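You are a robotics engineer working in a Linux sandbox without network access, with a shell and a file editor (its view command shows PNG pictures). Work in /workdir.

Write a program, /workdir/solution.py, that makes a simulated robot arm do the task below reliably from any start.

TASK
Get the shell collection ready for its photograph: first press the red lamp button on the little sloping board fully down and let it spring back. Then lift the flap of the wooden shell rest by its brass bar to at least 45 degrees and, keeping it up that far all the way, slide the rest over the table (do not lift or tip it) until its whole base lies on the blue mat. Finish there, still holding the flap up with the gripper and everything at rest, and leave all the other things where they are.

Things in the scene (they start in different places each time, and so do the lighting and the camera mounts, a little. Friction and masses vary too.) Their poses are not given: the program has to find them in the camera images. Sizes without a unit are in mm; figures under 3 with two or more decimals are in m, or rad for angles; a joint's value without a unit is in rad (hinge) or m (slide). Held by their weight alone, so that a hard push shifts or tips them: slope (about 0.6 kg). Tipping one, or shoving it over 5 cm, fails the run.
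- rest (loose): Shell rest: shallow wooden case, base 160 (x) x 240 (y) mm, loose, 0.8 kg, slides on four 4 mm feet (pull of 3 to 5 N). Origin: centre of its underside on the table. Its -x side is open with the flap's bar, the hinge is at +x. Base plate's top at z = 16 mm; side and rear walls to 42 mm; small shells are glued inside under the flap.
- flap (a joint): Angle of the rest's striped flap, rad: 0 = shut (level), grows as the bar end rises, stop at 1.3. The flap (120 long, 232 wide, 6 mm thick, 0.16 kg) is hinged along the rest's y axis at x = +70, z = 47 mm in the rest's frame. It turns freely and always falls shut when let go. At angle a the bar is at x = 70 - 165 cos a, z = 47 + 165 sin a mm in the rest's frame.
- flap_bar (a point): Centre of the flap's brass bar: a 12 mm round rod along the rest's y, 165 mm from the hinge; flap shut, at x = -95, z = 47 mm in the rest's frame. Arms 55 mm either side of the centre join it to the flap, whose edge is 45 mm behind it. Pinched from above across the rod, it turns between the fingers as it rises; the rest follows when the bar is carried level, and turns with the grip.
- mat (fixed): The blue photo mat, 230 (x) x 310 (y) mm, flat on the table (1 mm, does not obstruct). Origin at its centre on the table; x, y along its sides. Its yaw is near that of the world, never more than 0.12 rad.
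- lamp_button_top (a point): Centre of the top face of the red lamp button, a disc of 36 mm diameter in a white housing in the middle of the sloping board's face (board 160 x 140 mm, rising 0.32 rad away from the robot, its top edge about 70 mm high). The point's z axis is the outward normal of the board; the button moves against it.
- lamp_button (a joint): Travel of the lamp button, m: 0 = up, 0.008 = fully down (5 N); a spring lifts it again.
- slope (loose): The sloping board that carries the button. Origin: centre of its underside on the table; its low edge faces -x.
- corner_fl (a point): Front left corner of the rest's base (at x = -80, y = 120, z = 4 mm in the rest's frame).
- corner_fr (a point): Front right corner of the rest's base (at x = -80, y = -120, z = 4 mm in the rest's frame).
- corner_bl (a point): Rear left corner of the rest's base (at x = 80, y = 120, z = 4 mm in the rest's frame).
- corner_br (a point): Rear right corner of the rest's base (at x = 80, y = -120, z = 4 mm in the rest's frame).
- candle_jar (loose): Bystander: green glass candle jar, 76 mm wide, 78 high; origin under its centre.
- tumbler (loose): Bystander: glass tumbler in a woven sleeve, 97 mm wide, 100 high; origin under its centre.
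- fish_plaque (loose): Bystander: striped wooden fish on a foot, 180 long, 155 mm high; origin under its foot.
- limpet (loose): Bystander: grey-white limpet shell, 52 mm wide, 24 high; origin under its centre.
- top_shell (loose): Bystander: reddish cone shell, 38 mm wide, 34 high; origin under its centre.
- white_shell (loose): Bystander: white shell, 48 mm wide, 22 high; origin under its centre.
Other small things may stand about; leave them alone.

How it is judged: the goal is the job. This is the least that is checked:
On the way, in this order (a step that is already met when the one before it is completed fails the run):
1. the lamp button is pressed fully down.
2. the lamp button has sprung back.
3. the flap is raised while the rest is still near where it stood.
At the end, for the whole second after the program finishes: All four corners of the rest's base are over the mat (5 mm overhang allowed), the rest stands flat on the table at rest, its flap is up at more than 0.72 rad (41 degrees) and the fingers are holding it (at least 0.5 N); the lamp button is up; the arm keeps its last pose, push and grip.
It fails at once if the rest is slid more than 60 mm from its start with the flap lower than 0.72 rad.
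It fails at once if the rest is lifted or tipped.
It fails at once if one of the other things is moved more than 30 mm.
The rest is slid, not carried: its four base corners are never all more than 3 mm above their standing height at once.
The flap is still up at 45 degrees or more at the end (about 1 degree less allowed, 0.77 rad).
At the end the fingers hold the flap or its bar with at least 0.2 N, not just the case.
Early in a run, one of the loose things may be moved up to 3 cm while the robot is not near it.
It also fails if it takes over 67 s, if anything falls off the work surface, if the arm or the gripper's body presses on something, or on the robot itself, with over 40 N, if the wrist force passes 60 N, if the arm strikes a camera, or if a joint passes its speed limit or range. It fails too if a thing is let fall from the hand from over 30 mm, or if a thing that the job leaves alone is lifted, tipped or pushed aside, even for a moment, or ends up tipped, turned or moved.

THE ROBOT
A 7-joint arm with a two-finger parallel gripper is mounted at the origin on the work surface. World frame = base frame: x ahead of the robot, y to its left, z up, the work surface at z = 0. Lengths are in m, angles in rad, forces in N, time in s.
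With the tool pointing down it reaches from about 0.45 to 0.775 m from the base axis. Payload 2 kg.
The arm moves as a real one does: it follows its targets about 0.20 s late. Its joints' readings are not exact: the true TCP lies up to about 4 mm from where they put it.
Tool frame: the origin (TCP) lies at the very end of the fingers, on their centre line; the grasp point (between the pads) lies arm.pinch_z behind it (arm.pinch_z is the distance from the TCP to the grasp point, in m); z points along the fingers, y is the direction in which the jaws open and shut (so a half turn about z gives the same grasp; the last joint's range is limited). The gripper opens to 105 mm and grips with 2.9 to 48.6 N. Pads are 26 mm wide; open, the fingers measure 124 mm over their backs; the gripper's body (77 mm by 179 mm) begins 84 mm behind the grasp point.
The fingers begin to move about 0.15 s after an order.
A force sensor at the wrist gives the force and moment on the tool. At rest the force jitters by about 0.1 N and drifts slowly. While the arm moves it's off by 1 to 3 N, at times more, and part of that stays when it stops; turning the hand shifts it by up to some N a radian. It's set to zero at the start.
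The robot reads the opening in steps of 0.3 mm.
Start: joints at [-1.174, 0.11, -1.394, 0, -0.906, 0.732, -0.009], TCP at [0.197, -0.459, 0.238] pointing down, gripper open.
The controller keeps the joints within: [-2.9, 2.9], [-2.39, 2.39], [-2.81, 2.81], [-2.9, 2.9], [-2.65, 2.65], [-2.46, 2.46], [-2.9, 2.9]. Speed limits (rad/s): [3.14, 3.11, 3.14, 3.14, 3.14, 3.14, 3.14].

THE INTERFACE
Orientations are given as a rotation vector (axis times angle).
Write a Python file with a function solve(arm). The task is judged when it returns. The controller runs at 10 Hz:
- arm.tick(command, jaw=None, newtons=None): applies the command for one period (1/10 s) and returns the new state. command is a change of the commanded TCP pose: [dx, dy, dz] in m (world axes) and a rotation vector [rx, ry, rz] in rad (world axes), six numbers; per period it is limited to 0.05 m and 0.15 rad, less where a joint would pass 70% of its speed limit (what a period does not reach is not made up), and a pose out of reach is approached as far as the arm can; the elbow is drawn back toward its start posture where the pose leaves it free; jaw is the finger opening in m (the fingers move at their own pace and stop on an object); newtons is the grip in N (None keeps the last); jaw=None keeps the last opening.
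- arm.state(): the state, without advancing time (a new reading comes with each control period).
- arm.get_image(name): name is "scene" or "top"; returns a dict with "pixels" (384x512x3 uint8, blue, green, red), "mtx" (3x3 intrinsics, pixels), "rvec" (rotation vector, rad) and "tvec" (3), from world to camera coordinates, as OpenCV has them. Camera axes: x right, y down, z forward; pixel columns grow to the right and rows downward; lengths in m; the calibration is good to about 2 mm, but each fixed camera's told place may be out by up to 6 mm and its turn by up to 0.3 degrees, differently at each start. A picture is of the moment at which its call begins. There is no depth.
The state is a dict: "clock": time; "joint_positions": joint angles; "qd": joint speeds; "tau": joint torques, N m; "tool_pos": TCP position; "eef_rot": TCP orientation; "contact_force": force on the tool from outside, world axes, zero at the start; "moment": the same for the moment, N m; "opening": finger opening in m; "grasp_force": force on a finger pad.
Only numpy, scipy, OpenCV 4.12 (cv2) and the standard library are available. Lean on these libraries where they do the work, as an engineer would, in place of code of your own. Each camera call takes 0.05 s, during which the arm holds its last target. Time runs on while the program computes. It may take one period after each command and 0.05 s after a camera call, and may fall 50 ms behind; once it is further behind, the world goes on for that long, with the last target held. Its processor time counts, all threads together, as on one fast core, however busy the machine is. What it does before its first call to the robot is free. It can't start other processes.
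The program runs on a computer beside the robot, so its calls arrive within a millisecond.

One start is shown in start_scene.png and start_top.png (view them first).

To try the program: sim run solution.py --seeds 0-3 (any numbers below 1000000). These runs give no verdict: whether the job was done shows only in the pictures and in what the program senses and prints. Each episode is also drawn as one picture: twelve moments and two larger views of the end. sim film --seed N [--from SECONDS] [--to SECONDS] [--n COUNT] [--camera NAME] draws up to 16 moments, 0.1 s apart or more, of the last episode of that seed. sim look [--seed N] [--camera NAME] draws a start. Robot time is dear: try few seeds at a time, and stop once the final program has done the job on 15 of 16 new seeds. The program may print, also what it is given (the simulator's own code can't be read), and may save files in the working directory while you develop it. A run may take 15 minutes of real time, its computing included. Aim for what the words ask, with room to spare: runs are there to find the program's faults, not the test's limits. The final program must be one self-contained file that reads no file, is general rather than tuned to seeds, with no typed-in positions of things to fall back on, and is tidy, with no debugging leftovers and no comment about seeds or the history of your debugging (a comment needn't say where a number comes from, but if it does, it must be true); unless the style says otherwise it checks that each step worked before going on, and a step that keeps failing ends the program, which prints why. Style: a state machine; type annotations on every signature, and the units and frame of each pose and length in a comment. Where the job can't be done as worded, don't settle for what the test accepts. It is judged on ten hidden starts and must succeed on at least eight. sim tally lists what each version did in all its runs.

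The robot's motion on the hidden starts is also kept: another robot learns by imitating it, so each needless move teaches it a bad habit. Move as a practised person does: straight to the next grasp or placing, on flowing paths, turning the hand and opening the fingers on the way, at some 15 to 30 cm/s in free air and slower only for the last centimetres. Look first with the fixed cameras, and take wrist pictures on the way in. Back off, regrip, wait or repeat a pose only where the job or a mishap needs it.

View /workdir/start_scene.png

View /workdir/start_top.png

```bash
cd /workdir; ls -la; sim --help; sim tally; python3 -V; nproc
```

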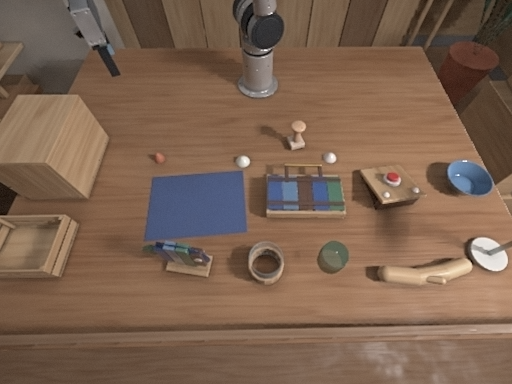

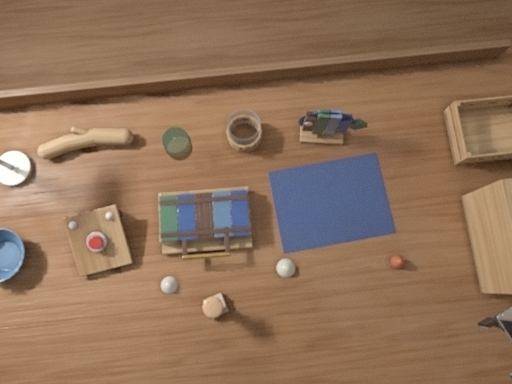

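```text
total 500
drwxr-xr-x  3 agent agent   4096 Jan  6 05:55 .
drwxr-xr-x 23 root  root    4096 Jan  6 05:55 ..
drwxr-xr-x  2 agent agent   4096 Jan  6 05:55 pics
-rw-r--r--  1 agent agent 248453 Jan  1  1970 start_scene.png
-rw-r--r--  1 agent agent 246242 Jan  1  1970 start_top.png
usage: sim [-h] {run,look,film,tally} ...

positional arguments:
  {run,look,film,tally}

options:
  -h, --help            show this help message and exit
no runs yet
Python 3.13.15
4
```

```bash
cd /workdir; sim run --help; sim look --help; sim film --help; for s in 1 2 3; do sim look --seed $s; done; ls pics
```

```text
usage: sim run [-h] [--seeds SEEDS] [--film] program

positional arguments:
  program

options:
  -h, --help     show this help message and exit
  --seeds SEEDS
  --film
usage: sim look [-h] [--seed SEED] [--camera CAMERA]

options:
  -h, --help       show this help message and exit
  --seed SEED
  --camera CAMERA
usage: sim film [-h] [--seed SEED] [--from START] [--to STOP] [--n N]
                [--camera CAMERA]

options:
  -h, --help       show this help message and exit
  --seed SEED
  --from START
  --to STOP
  --n N
  --camera CAMERA
picture: /workdir/pics/look_1.png
picture: /workdir/pics/look_2.png
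picture: /workdir/pics/look_3.png
look_1.png
look_2.png
look_3.png
```

View /workdir/pics/look_1.png

View /workdir/pics/look_2.png

View /workdir/pics/look_3.png

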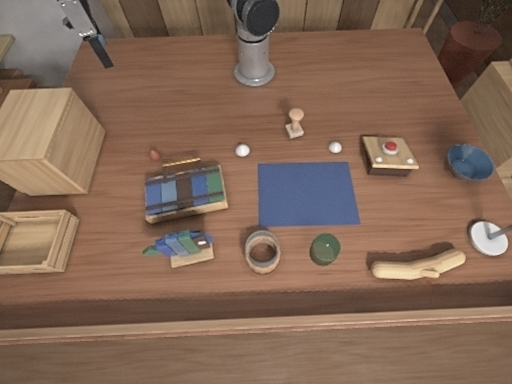

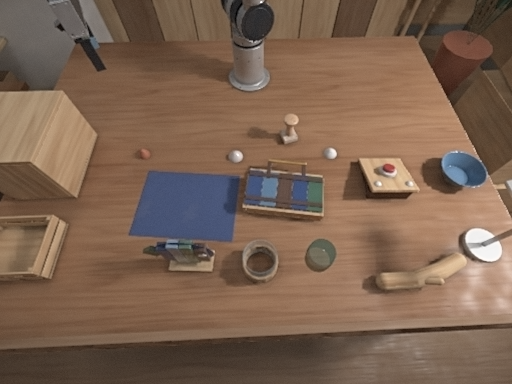

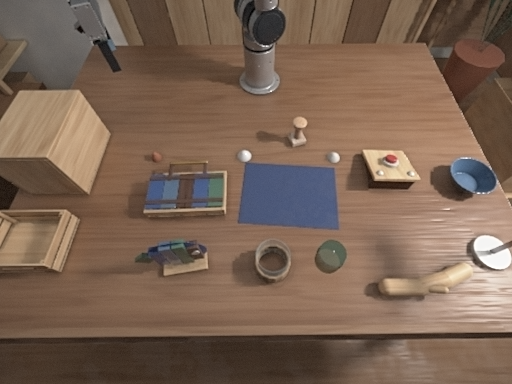

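```bash
cd /workdir; mkdir -p data; cat > capture.py <<'E'
import pickle, glob
def solve(arm):
    d={n:arm.get_image(n) for n in ("scene","top")}
    d['state']=arm.state()
    k=len(glob.glob('data/*.pkl'))
    import hashlib
    h=hashlib.md5(d['top']['pixels'].tobytes()).hexdigest()[:6]
    pickle.dump(d,open(f'data/{h}.pkl','wb'))
    print(h, arm.pinch_z, d['state'], {n:(d[n]['mtx'],d[n]['rvec'],d[n]['tvec']) for n in ("scene","top")}, [a for a in dir(arm) if a[0]!='_'])
E
time sim run capture.py --seeds 0-9 | cut -c1-1500 | head -80; ls data pics
```

```text
seed 0: ran (1.4 s)
  peaks (forces smoothed over 0.04 s; joint_speed as a share of its limit): {'wrist_N': 0.02, 'joint_speed': 0.0}
  printed:
    cff16e 0.0115 {'clock': 0.1, 'joint_positions': array([-1.17390124e+00,  1.10659784e-01, -1.39455780e+00,  7.55532283e-05,
           -9.06101784e-01,  7.31698963e-01, -8.89950168e-03]), 'qd': array([-1.25109720e-04,  6.12150301e-05,  2.72263649e-04,  1.59045011e-03,
           -1.64488551e-03, -9.90907562e-04, -1.03406714e-04]), 'tau': array([ 1.00250949e-02, -3.14568786e+01,  2.08241442e+01, -5.52371093e-01,
            1.47116594e+00, -2.69931948e-02,  4.19006409e-02]), 'tool_pos': array([ 0.19730539, -0.45912188,  0.23787324]), 'eef_rot': array([-1.72759975e+00, -2.62256186e+00, -1.34636237e-03]), 'contact_force': array([-0.00398905, -0.0500492 ,  0.03586725]), 'moment': array([-0.00447547, -0.00046546,  0.00641881]), 'grasp_force': 0.0, 'opening': 0.10526} {'scene': (array([[269.7476256 ,   0.        , 262.1074723 ],
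           [  0.        , 269.7476256 , 191.14518889],
           [  0.        ,   0.        ,   1.        ]]), array([ 1.97145963,  1.84852587, -0.50121665]), array([-0.05054919, -0.46524876,  1.17204169])), 'top': (array([[444.24522438,   0.        , 250.86280539],
           [  0.        , 444.24522438, 192.93243399],
           [  0.        ,   0.        ,   1.        ]]), array([ 2.13425439, -2.08638771,  0.22519237]), array([0.00272503, 0.58962921, 1.10102939]))} ['IKError', 'get_image', 'pinch_z', 'state', 'tick']
seed 1: ran (1.4 s)
  peaks (forces smoothed over 0.04 s; joint_speed as a share of its limit): {'wrist_N': 0.02, 'joint_speed': 0.0}
  printed:
    fde64b 0.0115 {'clock': 0.1, 'joint_positions': array([-1.17389842e+00,  1.10659941e-01, -1.39455248e+00,  7.32067507e-05,
           -9.06099216e-01,  7.31694055e-01, -8.90036363e-03]), 'qd': array([ 7.97050910e-05,  4.57898900e-04,  5.87035210e-04,  3.39970832e-05,
           -5.55836242e-04, -6.51523118e-04, -2.91058240e-04]), 'tau': array([ 1.63237030e-02, -3.14075465e+01,  2.08324500e+01, -5.00806488e-01,
            1.50138878e+00, -1.92571199e-02,  2.79086773e-02]), 'tool_pos': array([ 0.19730761, -0.45912604,  0.23787582]), 'eef_rot': array([-1.72760018e+00, -2.62257258e+00, -1.33225125e-03]), 'contact_force': array([ 0.08556435, -0.01296587,  0.03016801]), 'moment': array([-0.0049723 ,  0.00410395, -0.00588433]), 'grasp_force': 0.0, 'opening': 0.10526} {'scene': (array([[269.7476256 ,   0.        , 262.1074723 ],
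           [  0.        , 269.7476256 , 191.14518889],
           [  0.        ,   0.        ,   1.        ]]), array([ 1.99110528,  1.90704987, -0.48134285]), array([-0.03455903, -0.50907226,  1.14070036])), 'top': (array([[444.24522438,   0.        , 250.86280539],
           [  0.        , 444.24522438, 192.93243399],
           [  0.        ,   0.        ,   1.        ]]), array([ 1.98422372, -2.23022468,  0.24379321]), array([0.07691451, 0.5869437 , 1.08026063]))} ['IKError', 'get_image', 'pinch_z', 'state', 'tick']
seed 2: ran (1.4 s)
  peaks (forces smoothed over 0.04 s; joint_speed as a share of its limit): {'wrist_N': 0.02, 'joint_speed': 0.0}
  printed:
    5138fc 0.0115 {'clock': 0.1, 'joint_positions': array([-1.17390142e+00,  1.10658160e-01, -1.39455653e+00,  6.96630131e-05,
           -9.06101374e-01,  7.31701697e-01, -8.90087392e-03]), 'qd': array([-0.00089704, -0.00064609, -0.00056678, -0.00038041, -0.0001297 ,
           -0.00128977,  0.00018435]), 'tau': array([ 2.14671172e-02, -3.14544563e+01,  2.08433978e+01, -5.03328882e-01,
            1.41053225e+00,  1.58402447e-02, -3.47099955e-02]), 'tool_pos': array([ 0.19730299, -0.45912269,  0.23787472]), 'eef_rot': array([-1.72759716e+00, -2.62256021e+00, -1.33819916e-03]), 'contact_force': array([ 0.03348478, -0.02944277, -0.07515622]), 'moment': array([ 0.00802218,  0.00401084, -0.0014516 ]), 'grasp_force': 0.0, 'opening': 0.10526} {'scene': (array([[269.7476256 ,   0.        , 262.1074723 ],
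           [  0.        , 269.7476256 , 191.14518889],
           [  0.        ,   0.        ,   1.        ]]), array([ 1.96944792,  1.88674176, -0.47793221]), array([-0.05914275, -0.47651446,  1.139825  ])), 'top': (array([[444.24522438,   0.        , 250.86280539],
           [  0.        , 444.24522438, 192.93243399],
           [  0.        ,   0.        ,   1.        ]]), array([ 2.24548666, -1.94666789,  0.20939242]), array([-0.04143123,  0.58433206,  1.0837259 ]))} ['IKError', 'get_image', 'pinch_z', 'state', 'tick']
seed 3: ran (1.4 s)
  peaks (forces smoothed over 0.04 s; joint_speed as a share of its limit): {'wrist_N': 0.02, 'joint_speed': 0.0}
  printed:
    aa97e8 0.0115 {'clock': 0.1, 'joint_positions': array([-1.17390103e+00,  1.10657825e-01, -1.39455594e+00,  7.38445262e-05,
           -9.06104493e-01,  7.31702203e-01, -8.89606437e-03]), 'qd': array([-0.00028607,  0.00070813,  0.00041102,  0.00060727, -0.00096629,
           -0.00041927,  0.00016961]), 'tau': array([  0.06020566, -31.44598407,  20.76900975,  -0.48986119,
             1.44137163,  -0.05758038,  -0.05226406]), 'tool_pos': array([ 0.1973043 , -0.45912083,  0.23787489]), 'eef_rot': array([-1.72760262e+00, -2.62255670e+00, -1.34600370e-03]), 'contact_force': array([-0.04544524, -0.01139862, -0.01037616]), 'moment': array([-0.0049979 ,  0.00470554, -0.003716  ]), 'grasp_force': 0.0, 'opening': 0.10526} {'scene': (array([[269.7476256 ,   0.        , 262.1074723 ],
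           [  0.        , 269.7476256 , 191.14518889],
           [  0.        ,   0.        ,   1.        ]]), array([ 1.93621439,  1.91808443, -0.51808813]), array([-0.01241422, -0.47374221,  1.15682903])), 'top': (array([[444.24522438,   0.        , 250.86280539],
           [  0.        , 444.24522438, 192.93243399],
           [  0.        ,   0.        ,   1.        ]]), array([ 2.14346576, -2.11515371,  0.17359266]), array([0.0042331 , 0.5720609 , 1.13486909]))} ['IKError', 'get_image', 'pinch_z', 'state', 'tick']
seed 4: ran (1.4 s)
  peaks (forces smoothed over 0.04 s; joint_speed as a share of its limit): {'wrist_N': 0.02, 'joint_speed': 0.0}
  printed:
    87ec5f 0.0115 {'clock': 0.1, 'joint_positions': array([-1.17389983e+00,  1.10657764e-01, -1.39455665e+00,  7.79456400e-05,
           -9.06099885e-01,  7.31704031e-01, -8.90147633e-03]), 'qd': array([ 2.70353422e-04,  9.89949788e-05,  8.33758016e-04, -6.45956259e-04,
           -5.95345803e-04, -1.01704692e-03,  2.42872930e-04]), 'tau': array([ 4.47680233e-03, -3.14788461e+01,  2.07919047e+01, -5.12849141e-01,
            1.41815791e+00,  4.65700037e-03, -9.22132878e-03]), 'tool_pos': array([ 0.19730682, -0.45912089,  0.23787491]), 'eef_rot': array([-1.72759584e+00, -2.62256603e+00, -1.34947339e-03]), 'contact_force': array([-0.04416961, -0.01146263,  0.01465167]), 'moment': array([0.01094282, 0.00693011, 0.00935333]), 'grasp_force': 0.0, 'opening': 0.10526} {'scene': (array([[269.7476256 ,   0.        , 262.1074723 ],
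           [  0.        , 269.7476256 , 191.14518889],
           [  0.        ,   0.        ,   1.        ]]), array([ 1.89194747,  1.87269467, -0.55520941]), array([-0.01777097, -0.42283846,  1.19483338])), 'top': (array([[444.24522438,   0.        , 250.86280539],
           [  0.        , 444.24522438, 192.93243399],
           [  0.        ,   0.        ,   1.        ]]), array([ 2.07573313, -2.14211193,  0.22092497]), array([0.02523947, 0.60394679, 1.10308582]))} ['IKError', 'get_image', 'pinch_z', 'state', 'tick']
seed 5: ran (1.4 s)
  peaks (forces smoothed over 0.04 s; joint_speed as a share of its limit): {'wrist_N': 0.02, 'joint_speed': 0.0}
  printed:
    72541f 0.0115 {'clock': 0.1, 'joint_positions': array([-1.17390314e+00,  1.10661856e-01, -1.39455754e+00,  7.51718136e-05,
           -9.06100206e-01,  7.31702208e-01, -8.90287891e-03]), 'qd': array([-8.28826318e-05, -4.05255512e-04,  1.30833155e-03,  4.11298435e-04,
           -1.79921701e-04,  5.53930995e-06,  5.58343405e-04]), 'tau': array([ 2.02400595e-02, -3.14993366e+01,  2.08035674e+01, -5.69363560e-01,
            1.43005476e+00,  5.96450915e-02, -7.01239489e-02]), 'tool_pos': array([ 0.19730423, -0.45912197,  0.23787245]), 'eef_rot': array([-1.72759613e+00, -2.62256052e+00, -1.34891635e-03]), 'contact_force': array([ 0.03838556,  0.02002646, -0.02680112]), 'moment': array([ 0.00568876, -0.00390275,  0.00131904]), 'grasp_force': 0.0, 'opening': 0.10526} {'scene': (array([[269.7476256 ,   0.        , 262.1074723 ],
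           [  0.        , 269.7476256 , 191.14518889],
           [  0.        ,   0.        ,   1.        ]]), array([ 1.93567166,  1.89389477, -0.5259591 ]), array([-0.02033083, -0.4727743 ,  1.1776907 ])), 'top': (array([[444.24522438,   0.        , 250.86280539],
           [  0.        , 444.24522438, 192.93243399],
           [  0.        ,   0.        ,   1.        ]]), array([ 2.07705401, -2.15504942,  0.21800119]), array([0.02869238, 0.58427073, 1.11868527]))} ['IKError', 'get_image', 'pinch_z', 'state', 'tick']
seed 6: ran (1.4 s)
  peaks (forces smoothed over 0.04 s; joint_speed as a share of its limit): {'wrist_N': 0.02, 'joint_speed': 0.0}
  printed:
    ccbe8d 0.0115 {'clock': 0.1, 'joint_positions': array([-1.17390127e+00,  1.10655958e-01, -1.39455115e+00,  7.33087037e-05,
           -9.06101528e-01,  7.31692208e-01, -8.89686100e-03]), 'qd': array([-0.00072961,  0.00021691,  0.00143468,  0.00016836, -0.00103503,
           -0.00061001, -0.0005221 ]), 'tau': array([ 4.65372007e-02, -3.14762809e+01,  2.08222935e+01, -5.65962952e-01,
            1.42531039e+00,  2.75206337e-02, -3.47749874e-03]), 'tool_pos': array([ 0.19730646, -0.45912686,  0.23787825]), 'eef_rot': array([-1.72761074e+00, -2.62257051e+00, -1.32814144e-03]), 'contact_force': array([-0.02721129, -0.05777562,  0.04782359]), 'moment': array([ 0.0012805 , -0.00818753,  0.00067201]), 'grasp_force': 0.0, 'opening': 0.10526} {'scene': (array([[269.7476256 ,   0.        , 262.1074723 ],
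           [  0.        , 269.7476256 , 191.14518889],
           [  0.        ,   0.        ,   1.        ]]), array([ 1.92008518,  1.90670167, -0.51745538]), array([-0.0242913 , -0.46151561,  1.17921878])), 'top': (array([[444.24522438,   0.        , 250.86280539],
           [  0.        , 444.24522438, 192.93243399],
           [  0.        ,   0.        ,   1.        ]]), array([ 2.08403054, -2.12011294,  0.25400689]), array([0.01782271, 0.6023192 , 1.07057781]))} ['IKError', 'get_image', 'pinch_z', 'state', 'tick']
seed 7: ran (1.4 s)
  peaks (forces smoothed over 0.04 s; joint_speed as a share of its limit): {'wrist_N': 0.02, 'joint_speed': 0.0}
  printed:
data:
5138fc.pkl
72541f.pkl
87ec5f.pkl
aa97e8.pkl
cc1999.pkl
ccbe8d.pkl
cff16e.pkl
d66150.pkl
df7ee0.pkl
fde64b.pkl

pics:
look_1.png
look_2.png
look_3.png

real	0m15.094s
user	0m0.034s
sys	0m0.012s
```

```bash
cd /workdir; cat > viz.py <<'E'
import pickle,glob,cv2,numpy as np,os
fs=sorted(glob.glob('data/*.pkl'),key=os.path.getmtime)
D=[pickle.load(open(f,'rb')) for f in fs]
def ortho(im,z,x0=0.3,x1=0.9,y0=-0.55,y1=0.65,res=0.0015):
    xs=np.arange(x1,x0,-res);ys=np.arange(y1,y0,-res)
    X,Y=np.meshgrid(xs,ys,indexing='ij')
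    P=np.stack([X,Y,np.full_like(X,z)],-1).reshape(-1,3)
    R=cv2.Rodrigues(im['rvec'])[0];c=P@R.T+im['tvec'];u=c@im['mtx'].T;u=(u[:,:2]/u[:,2:]).reshape(*X.shape,2).astype(np.float32)
    return cv2.remap(im['pixels'],u[...,0],u[...,1],cv2.INTER_CUBIC)
if __name__=='__main__':
    for n in ('top','scene'):
        im=D[0][n];R=cv2.Rodrigues(im['rvec'])[0];print(n,-R.T@im['tvec'])
    t=[ortho(d['top'],0.0) for d in D]
    cv2.imwrite('pics/o.png',np.vstack([np.hstack(t[i:i+2]) for i in range(0,10,2)]))
    a=[ortho(D[i][n],0.05,0.42,0.75,-0.4,0.55,0.0006) for i in (1,) for n in('top','scene')]
    cv2.imwrite('pics/o2.png',np.vstack(a))
E
python3 viz.py
```

View /workdir/pics/o.png

View /workdir/pics/o2.png

```text
top [0.34245384 0.0067546  1.1833436 ]
scene [0.97185173 0.00631007 0.76500281]
```

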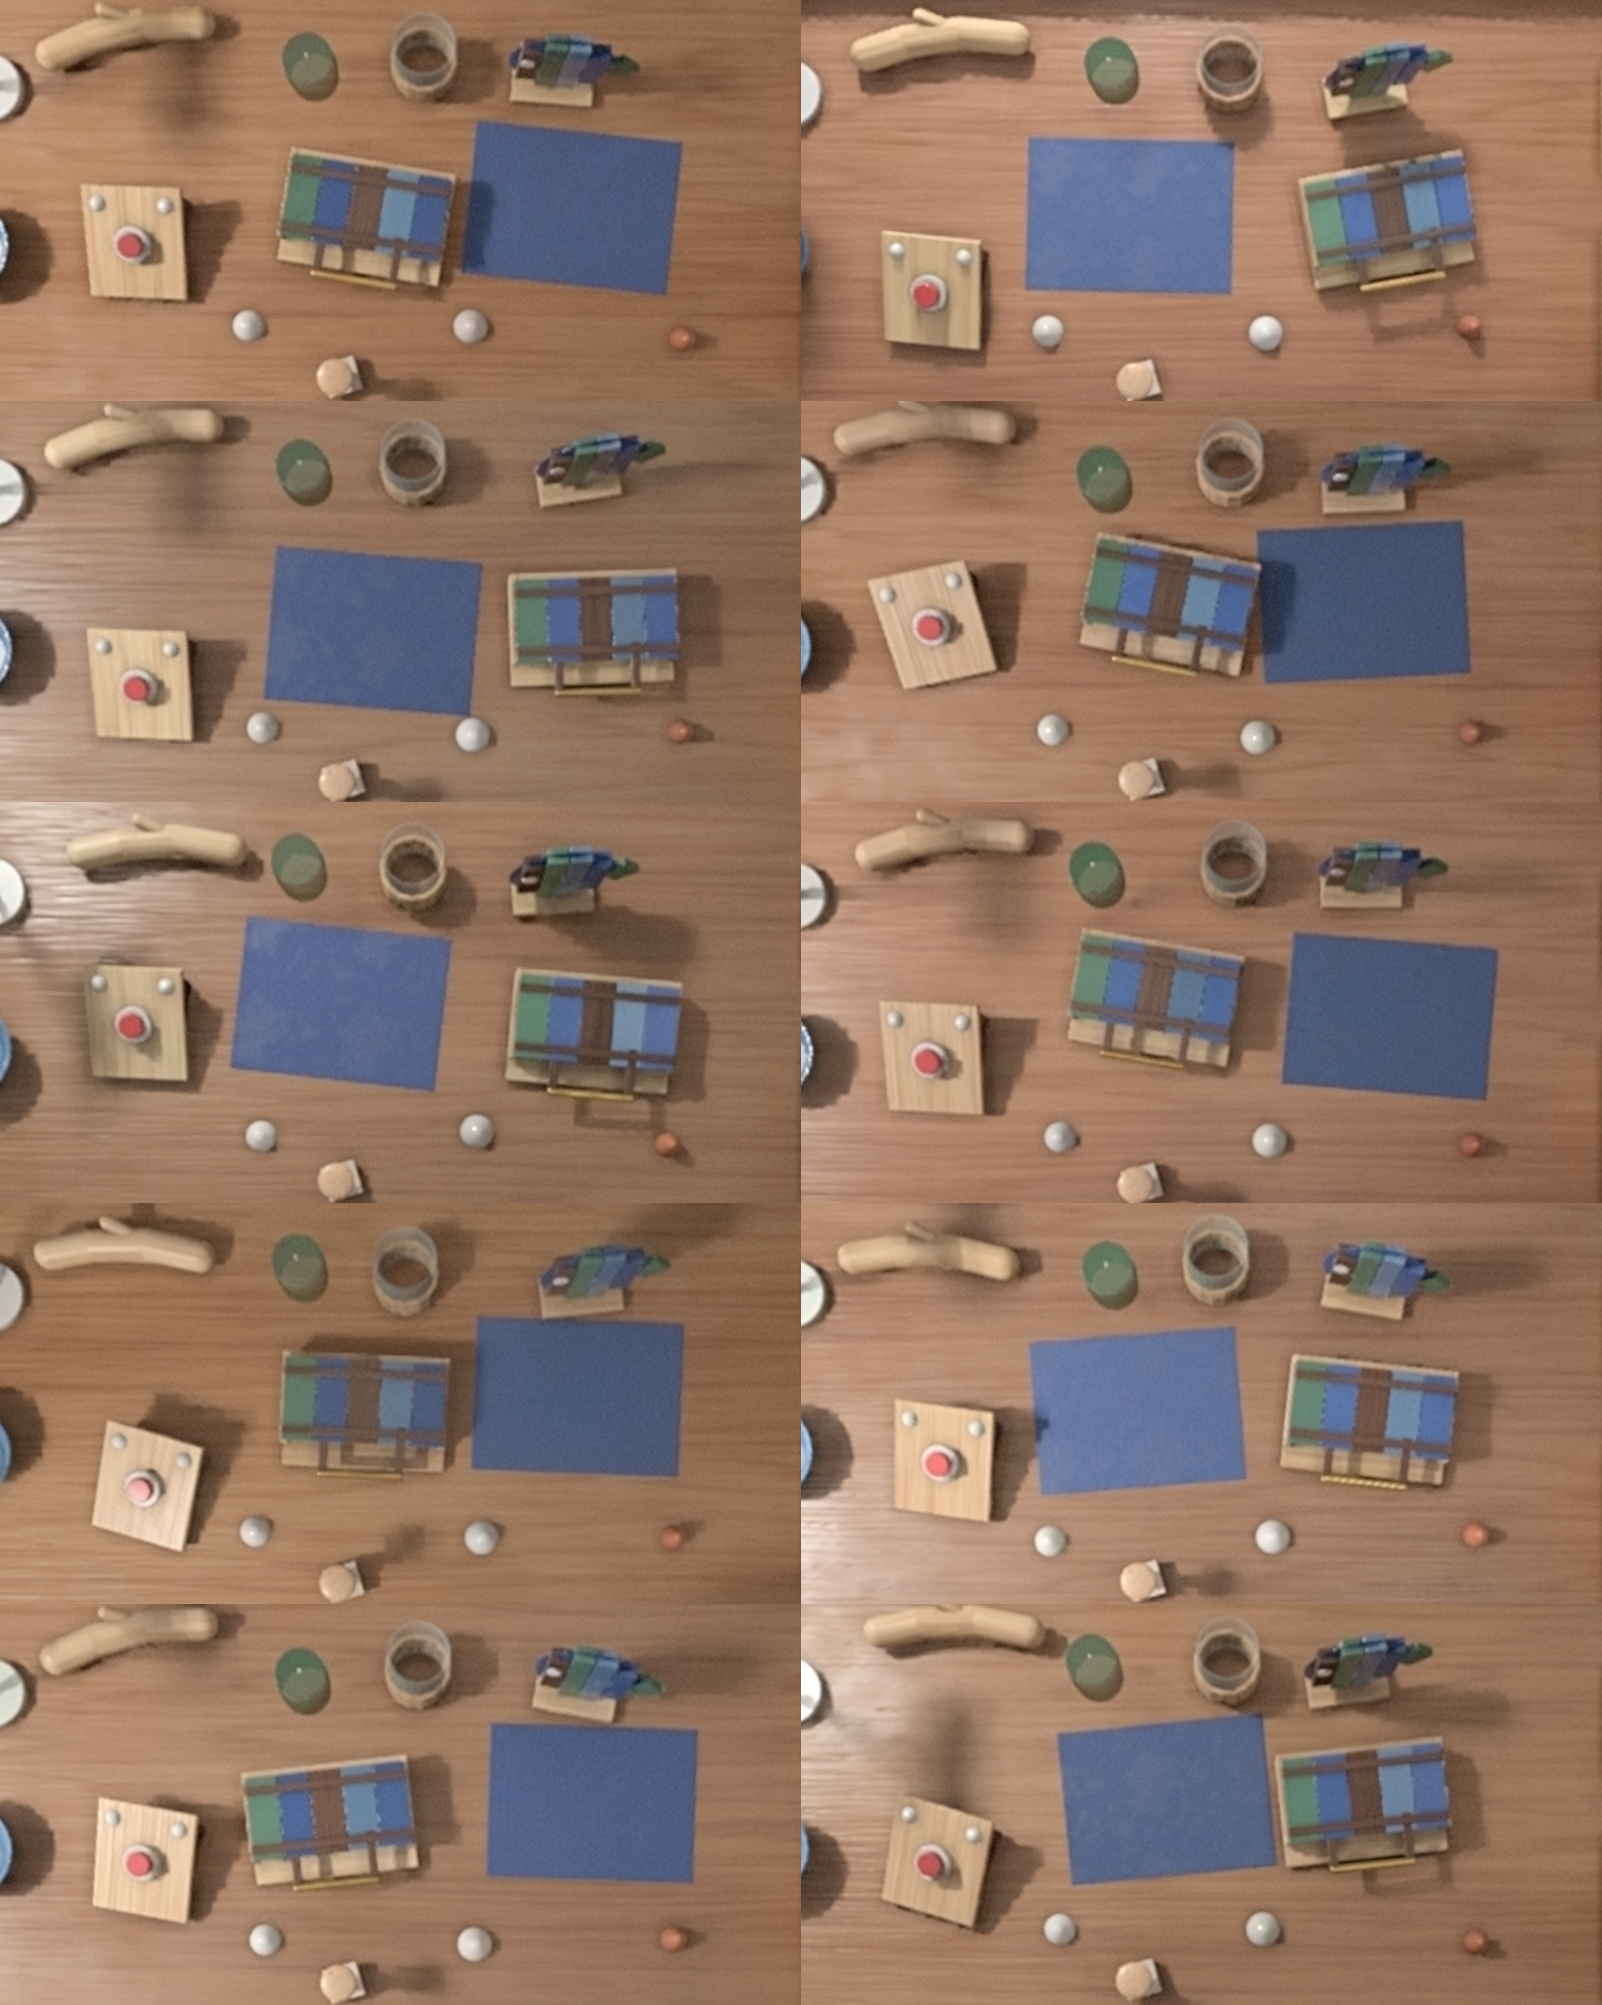

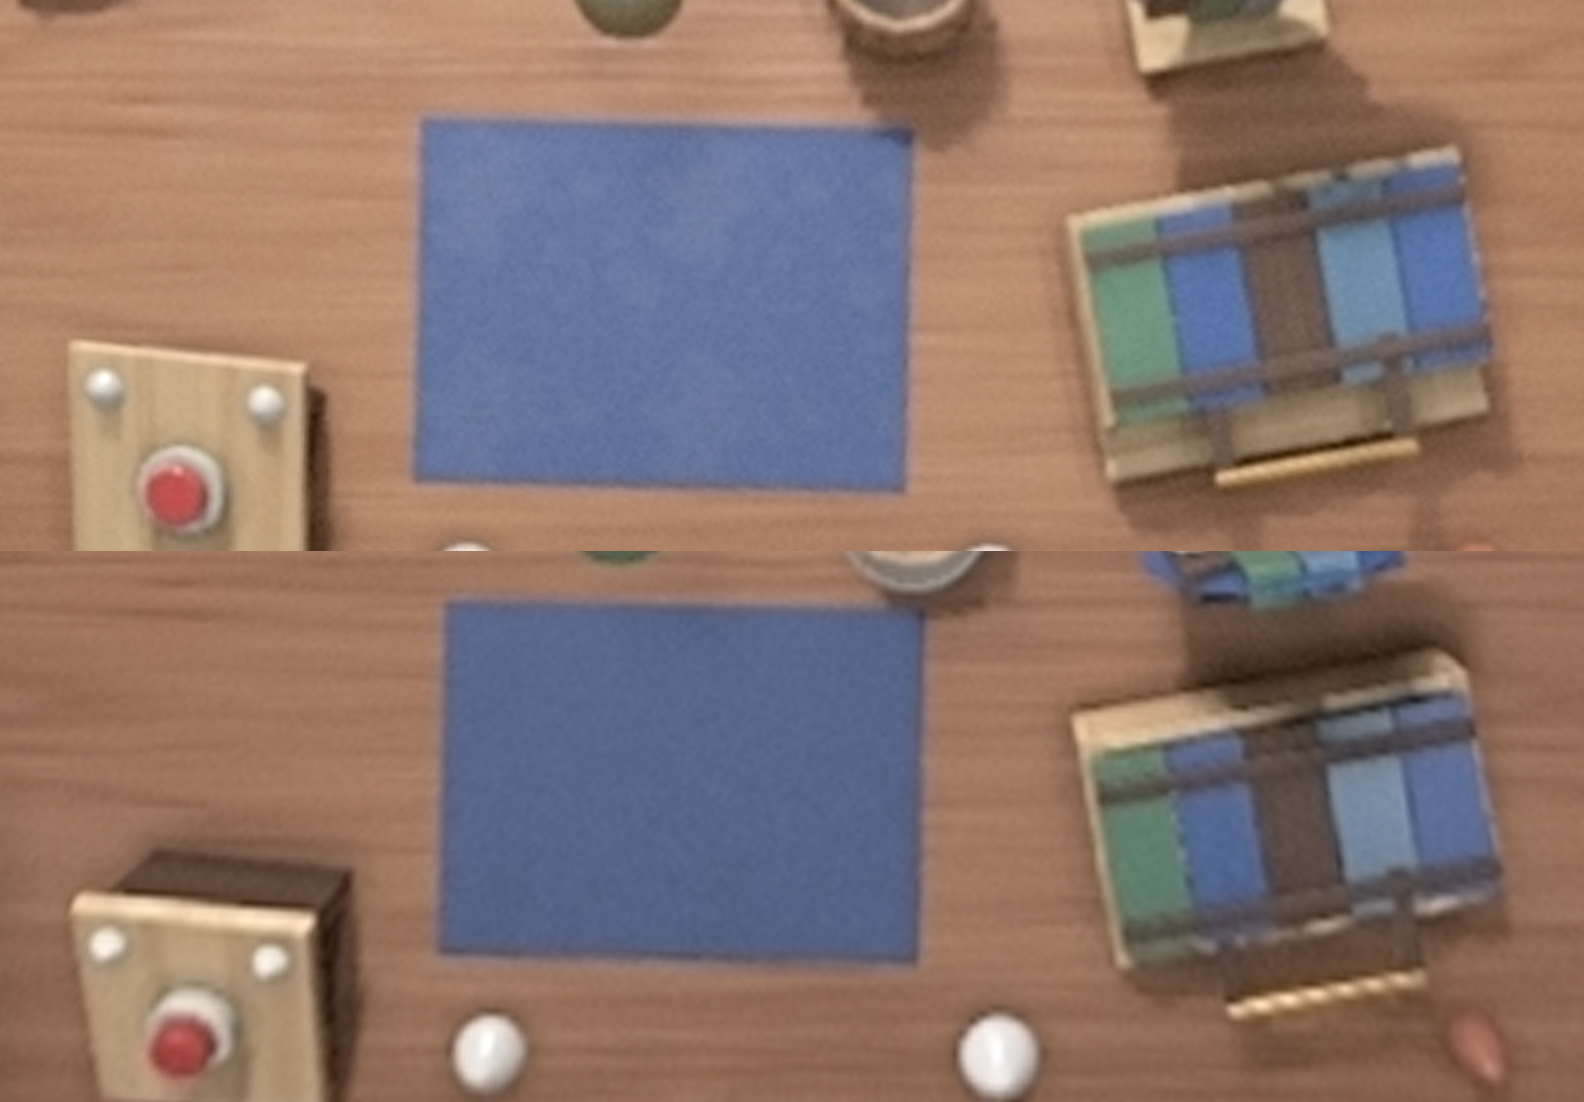

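```bash
cd /workdir; cat > m1.py <<'E'
from viz import *
def ray(im,uv):
    R=cv2.Rodrigues(im['rvec'])[0];return -R.T@im['tvec'],R.T@np.linalg.inv(im['mtx'])@[*uv,1]
def tri(rs):
    A=0;b=0
    for c,d in rs:
        d=d/np.linalg.norm(d);M=np.eye(3)-np.outer(d,d);A=A+M;b=b+M@c
    return np.linalg.solve(A,b)
rows=[];crops=[]
for d in D:
    rs=[];cr=[]
    for n in('top','scene'):
        im=d[n];p=im['pixels'].astype(np.float32)+1
        red=np.log(p[...,2]/p[...,1])-1.0*np.log(p[...,1]/p[...,0])
        red=cv2.GaussianBlur(red,(0,0),2)
        red[:110]=0
        y,x=np.unravel_index(red.argmax(),red.shape)
        red=np.log(p[...,2]/p[...,1])-1.0*np.log(p[...,1]/p[...,0])
        w=red[y-12:y+13,x-12:x+13];m=cv2.moments((w>w.max()*.5).astype(np.uint8))
        uv=(x-12+m['m10']/m['m00'],y-12+m['m01']/m['m00'])
        rs.append(ray(im,uv));cr.append(cv2.resize(im['pixels'][y-40:y+40,x-40:x+40],None,fx=4,fy=4,interpolation=cv2.INTER_CUBIC))
    print(tri(rs).round(4), w.max())
    crops.append(np.vstack(cr))
cv2.imwrite('pics/o.png',np.vstack([np.hstack(crops[:5]),np.hstack(crops[5:])]))
a=[]
for i in (2,7,6):
    r=[]
    for n in('top','scene'):
        o=ortho(D[i][n],0.05,0.42,0.72,*((-0.42,-0.08) if i!=6 else (-0.06,0.28)),0.0005)[:600,:680];r.append(o)
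    a.append(np.hstack(r))
cv2.imwrite('pics/o2.png',np.vstack(a))
E
python3 m1.py
```

View /workdir/pics/o.png

View /workdir/pics/o2.png

```text
[0.5201 0.4267 0.0727] 0.773477
[0.4519 0.4429 0.0494] 0.8889661
[0.4636 0.4245 0.0596] 0.72287387
[0.5475 0.4305 0.0713] 0.7644102
[0.5525 0.4298 0.0633] 0.8413517
[0.503  0.4366 0.0644] 0.72274995
[0.4676 0.413  0.0689] 0.55283034
[0.4993 0.4222 0.069 ] 0.70829815
[0.5032 0.4231 0.0556] 0.62694126
[0.4996 0.4272 0.0739] 0.7693218
```

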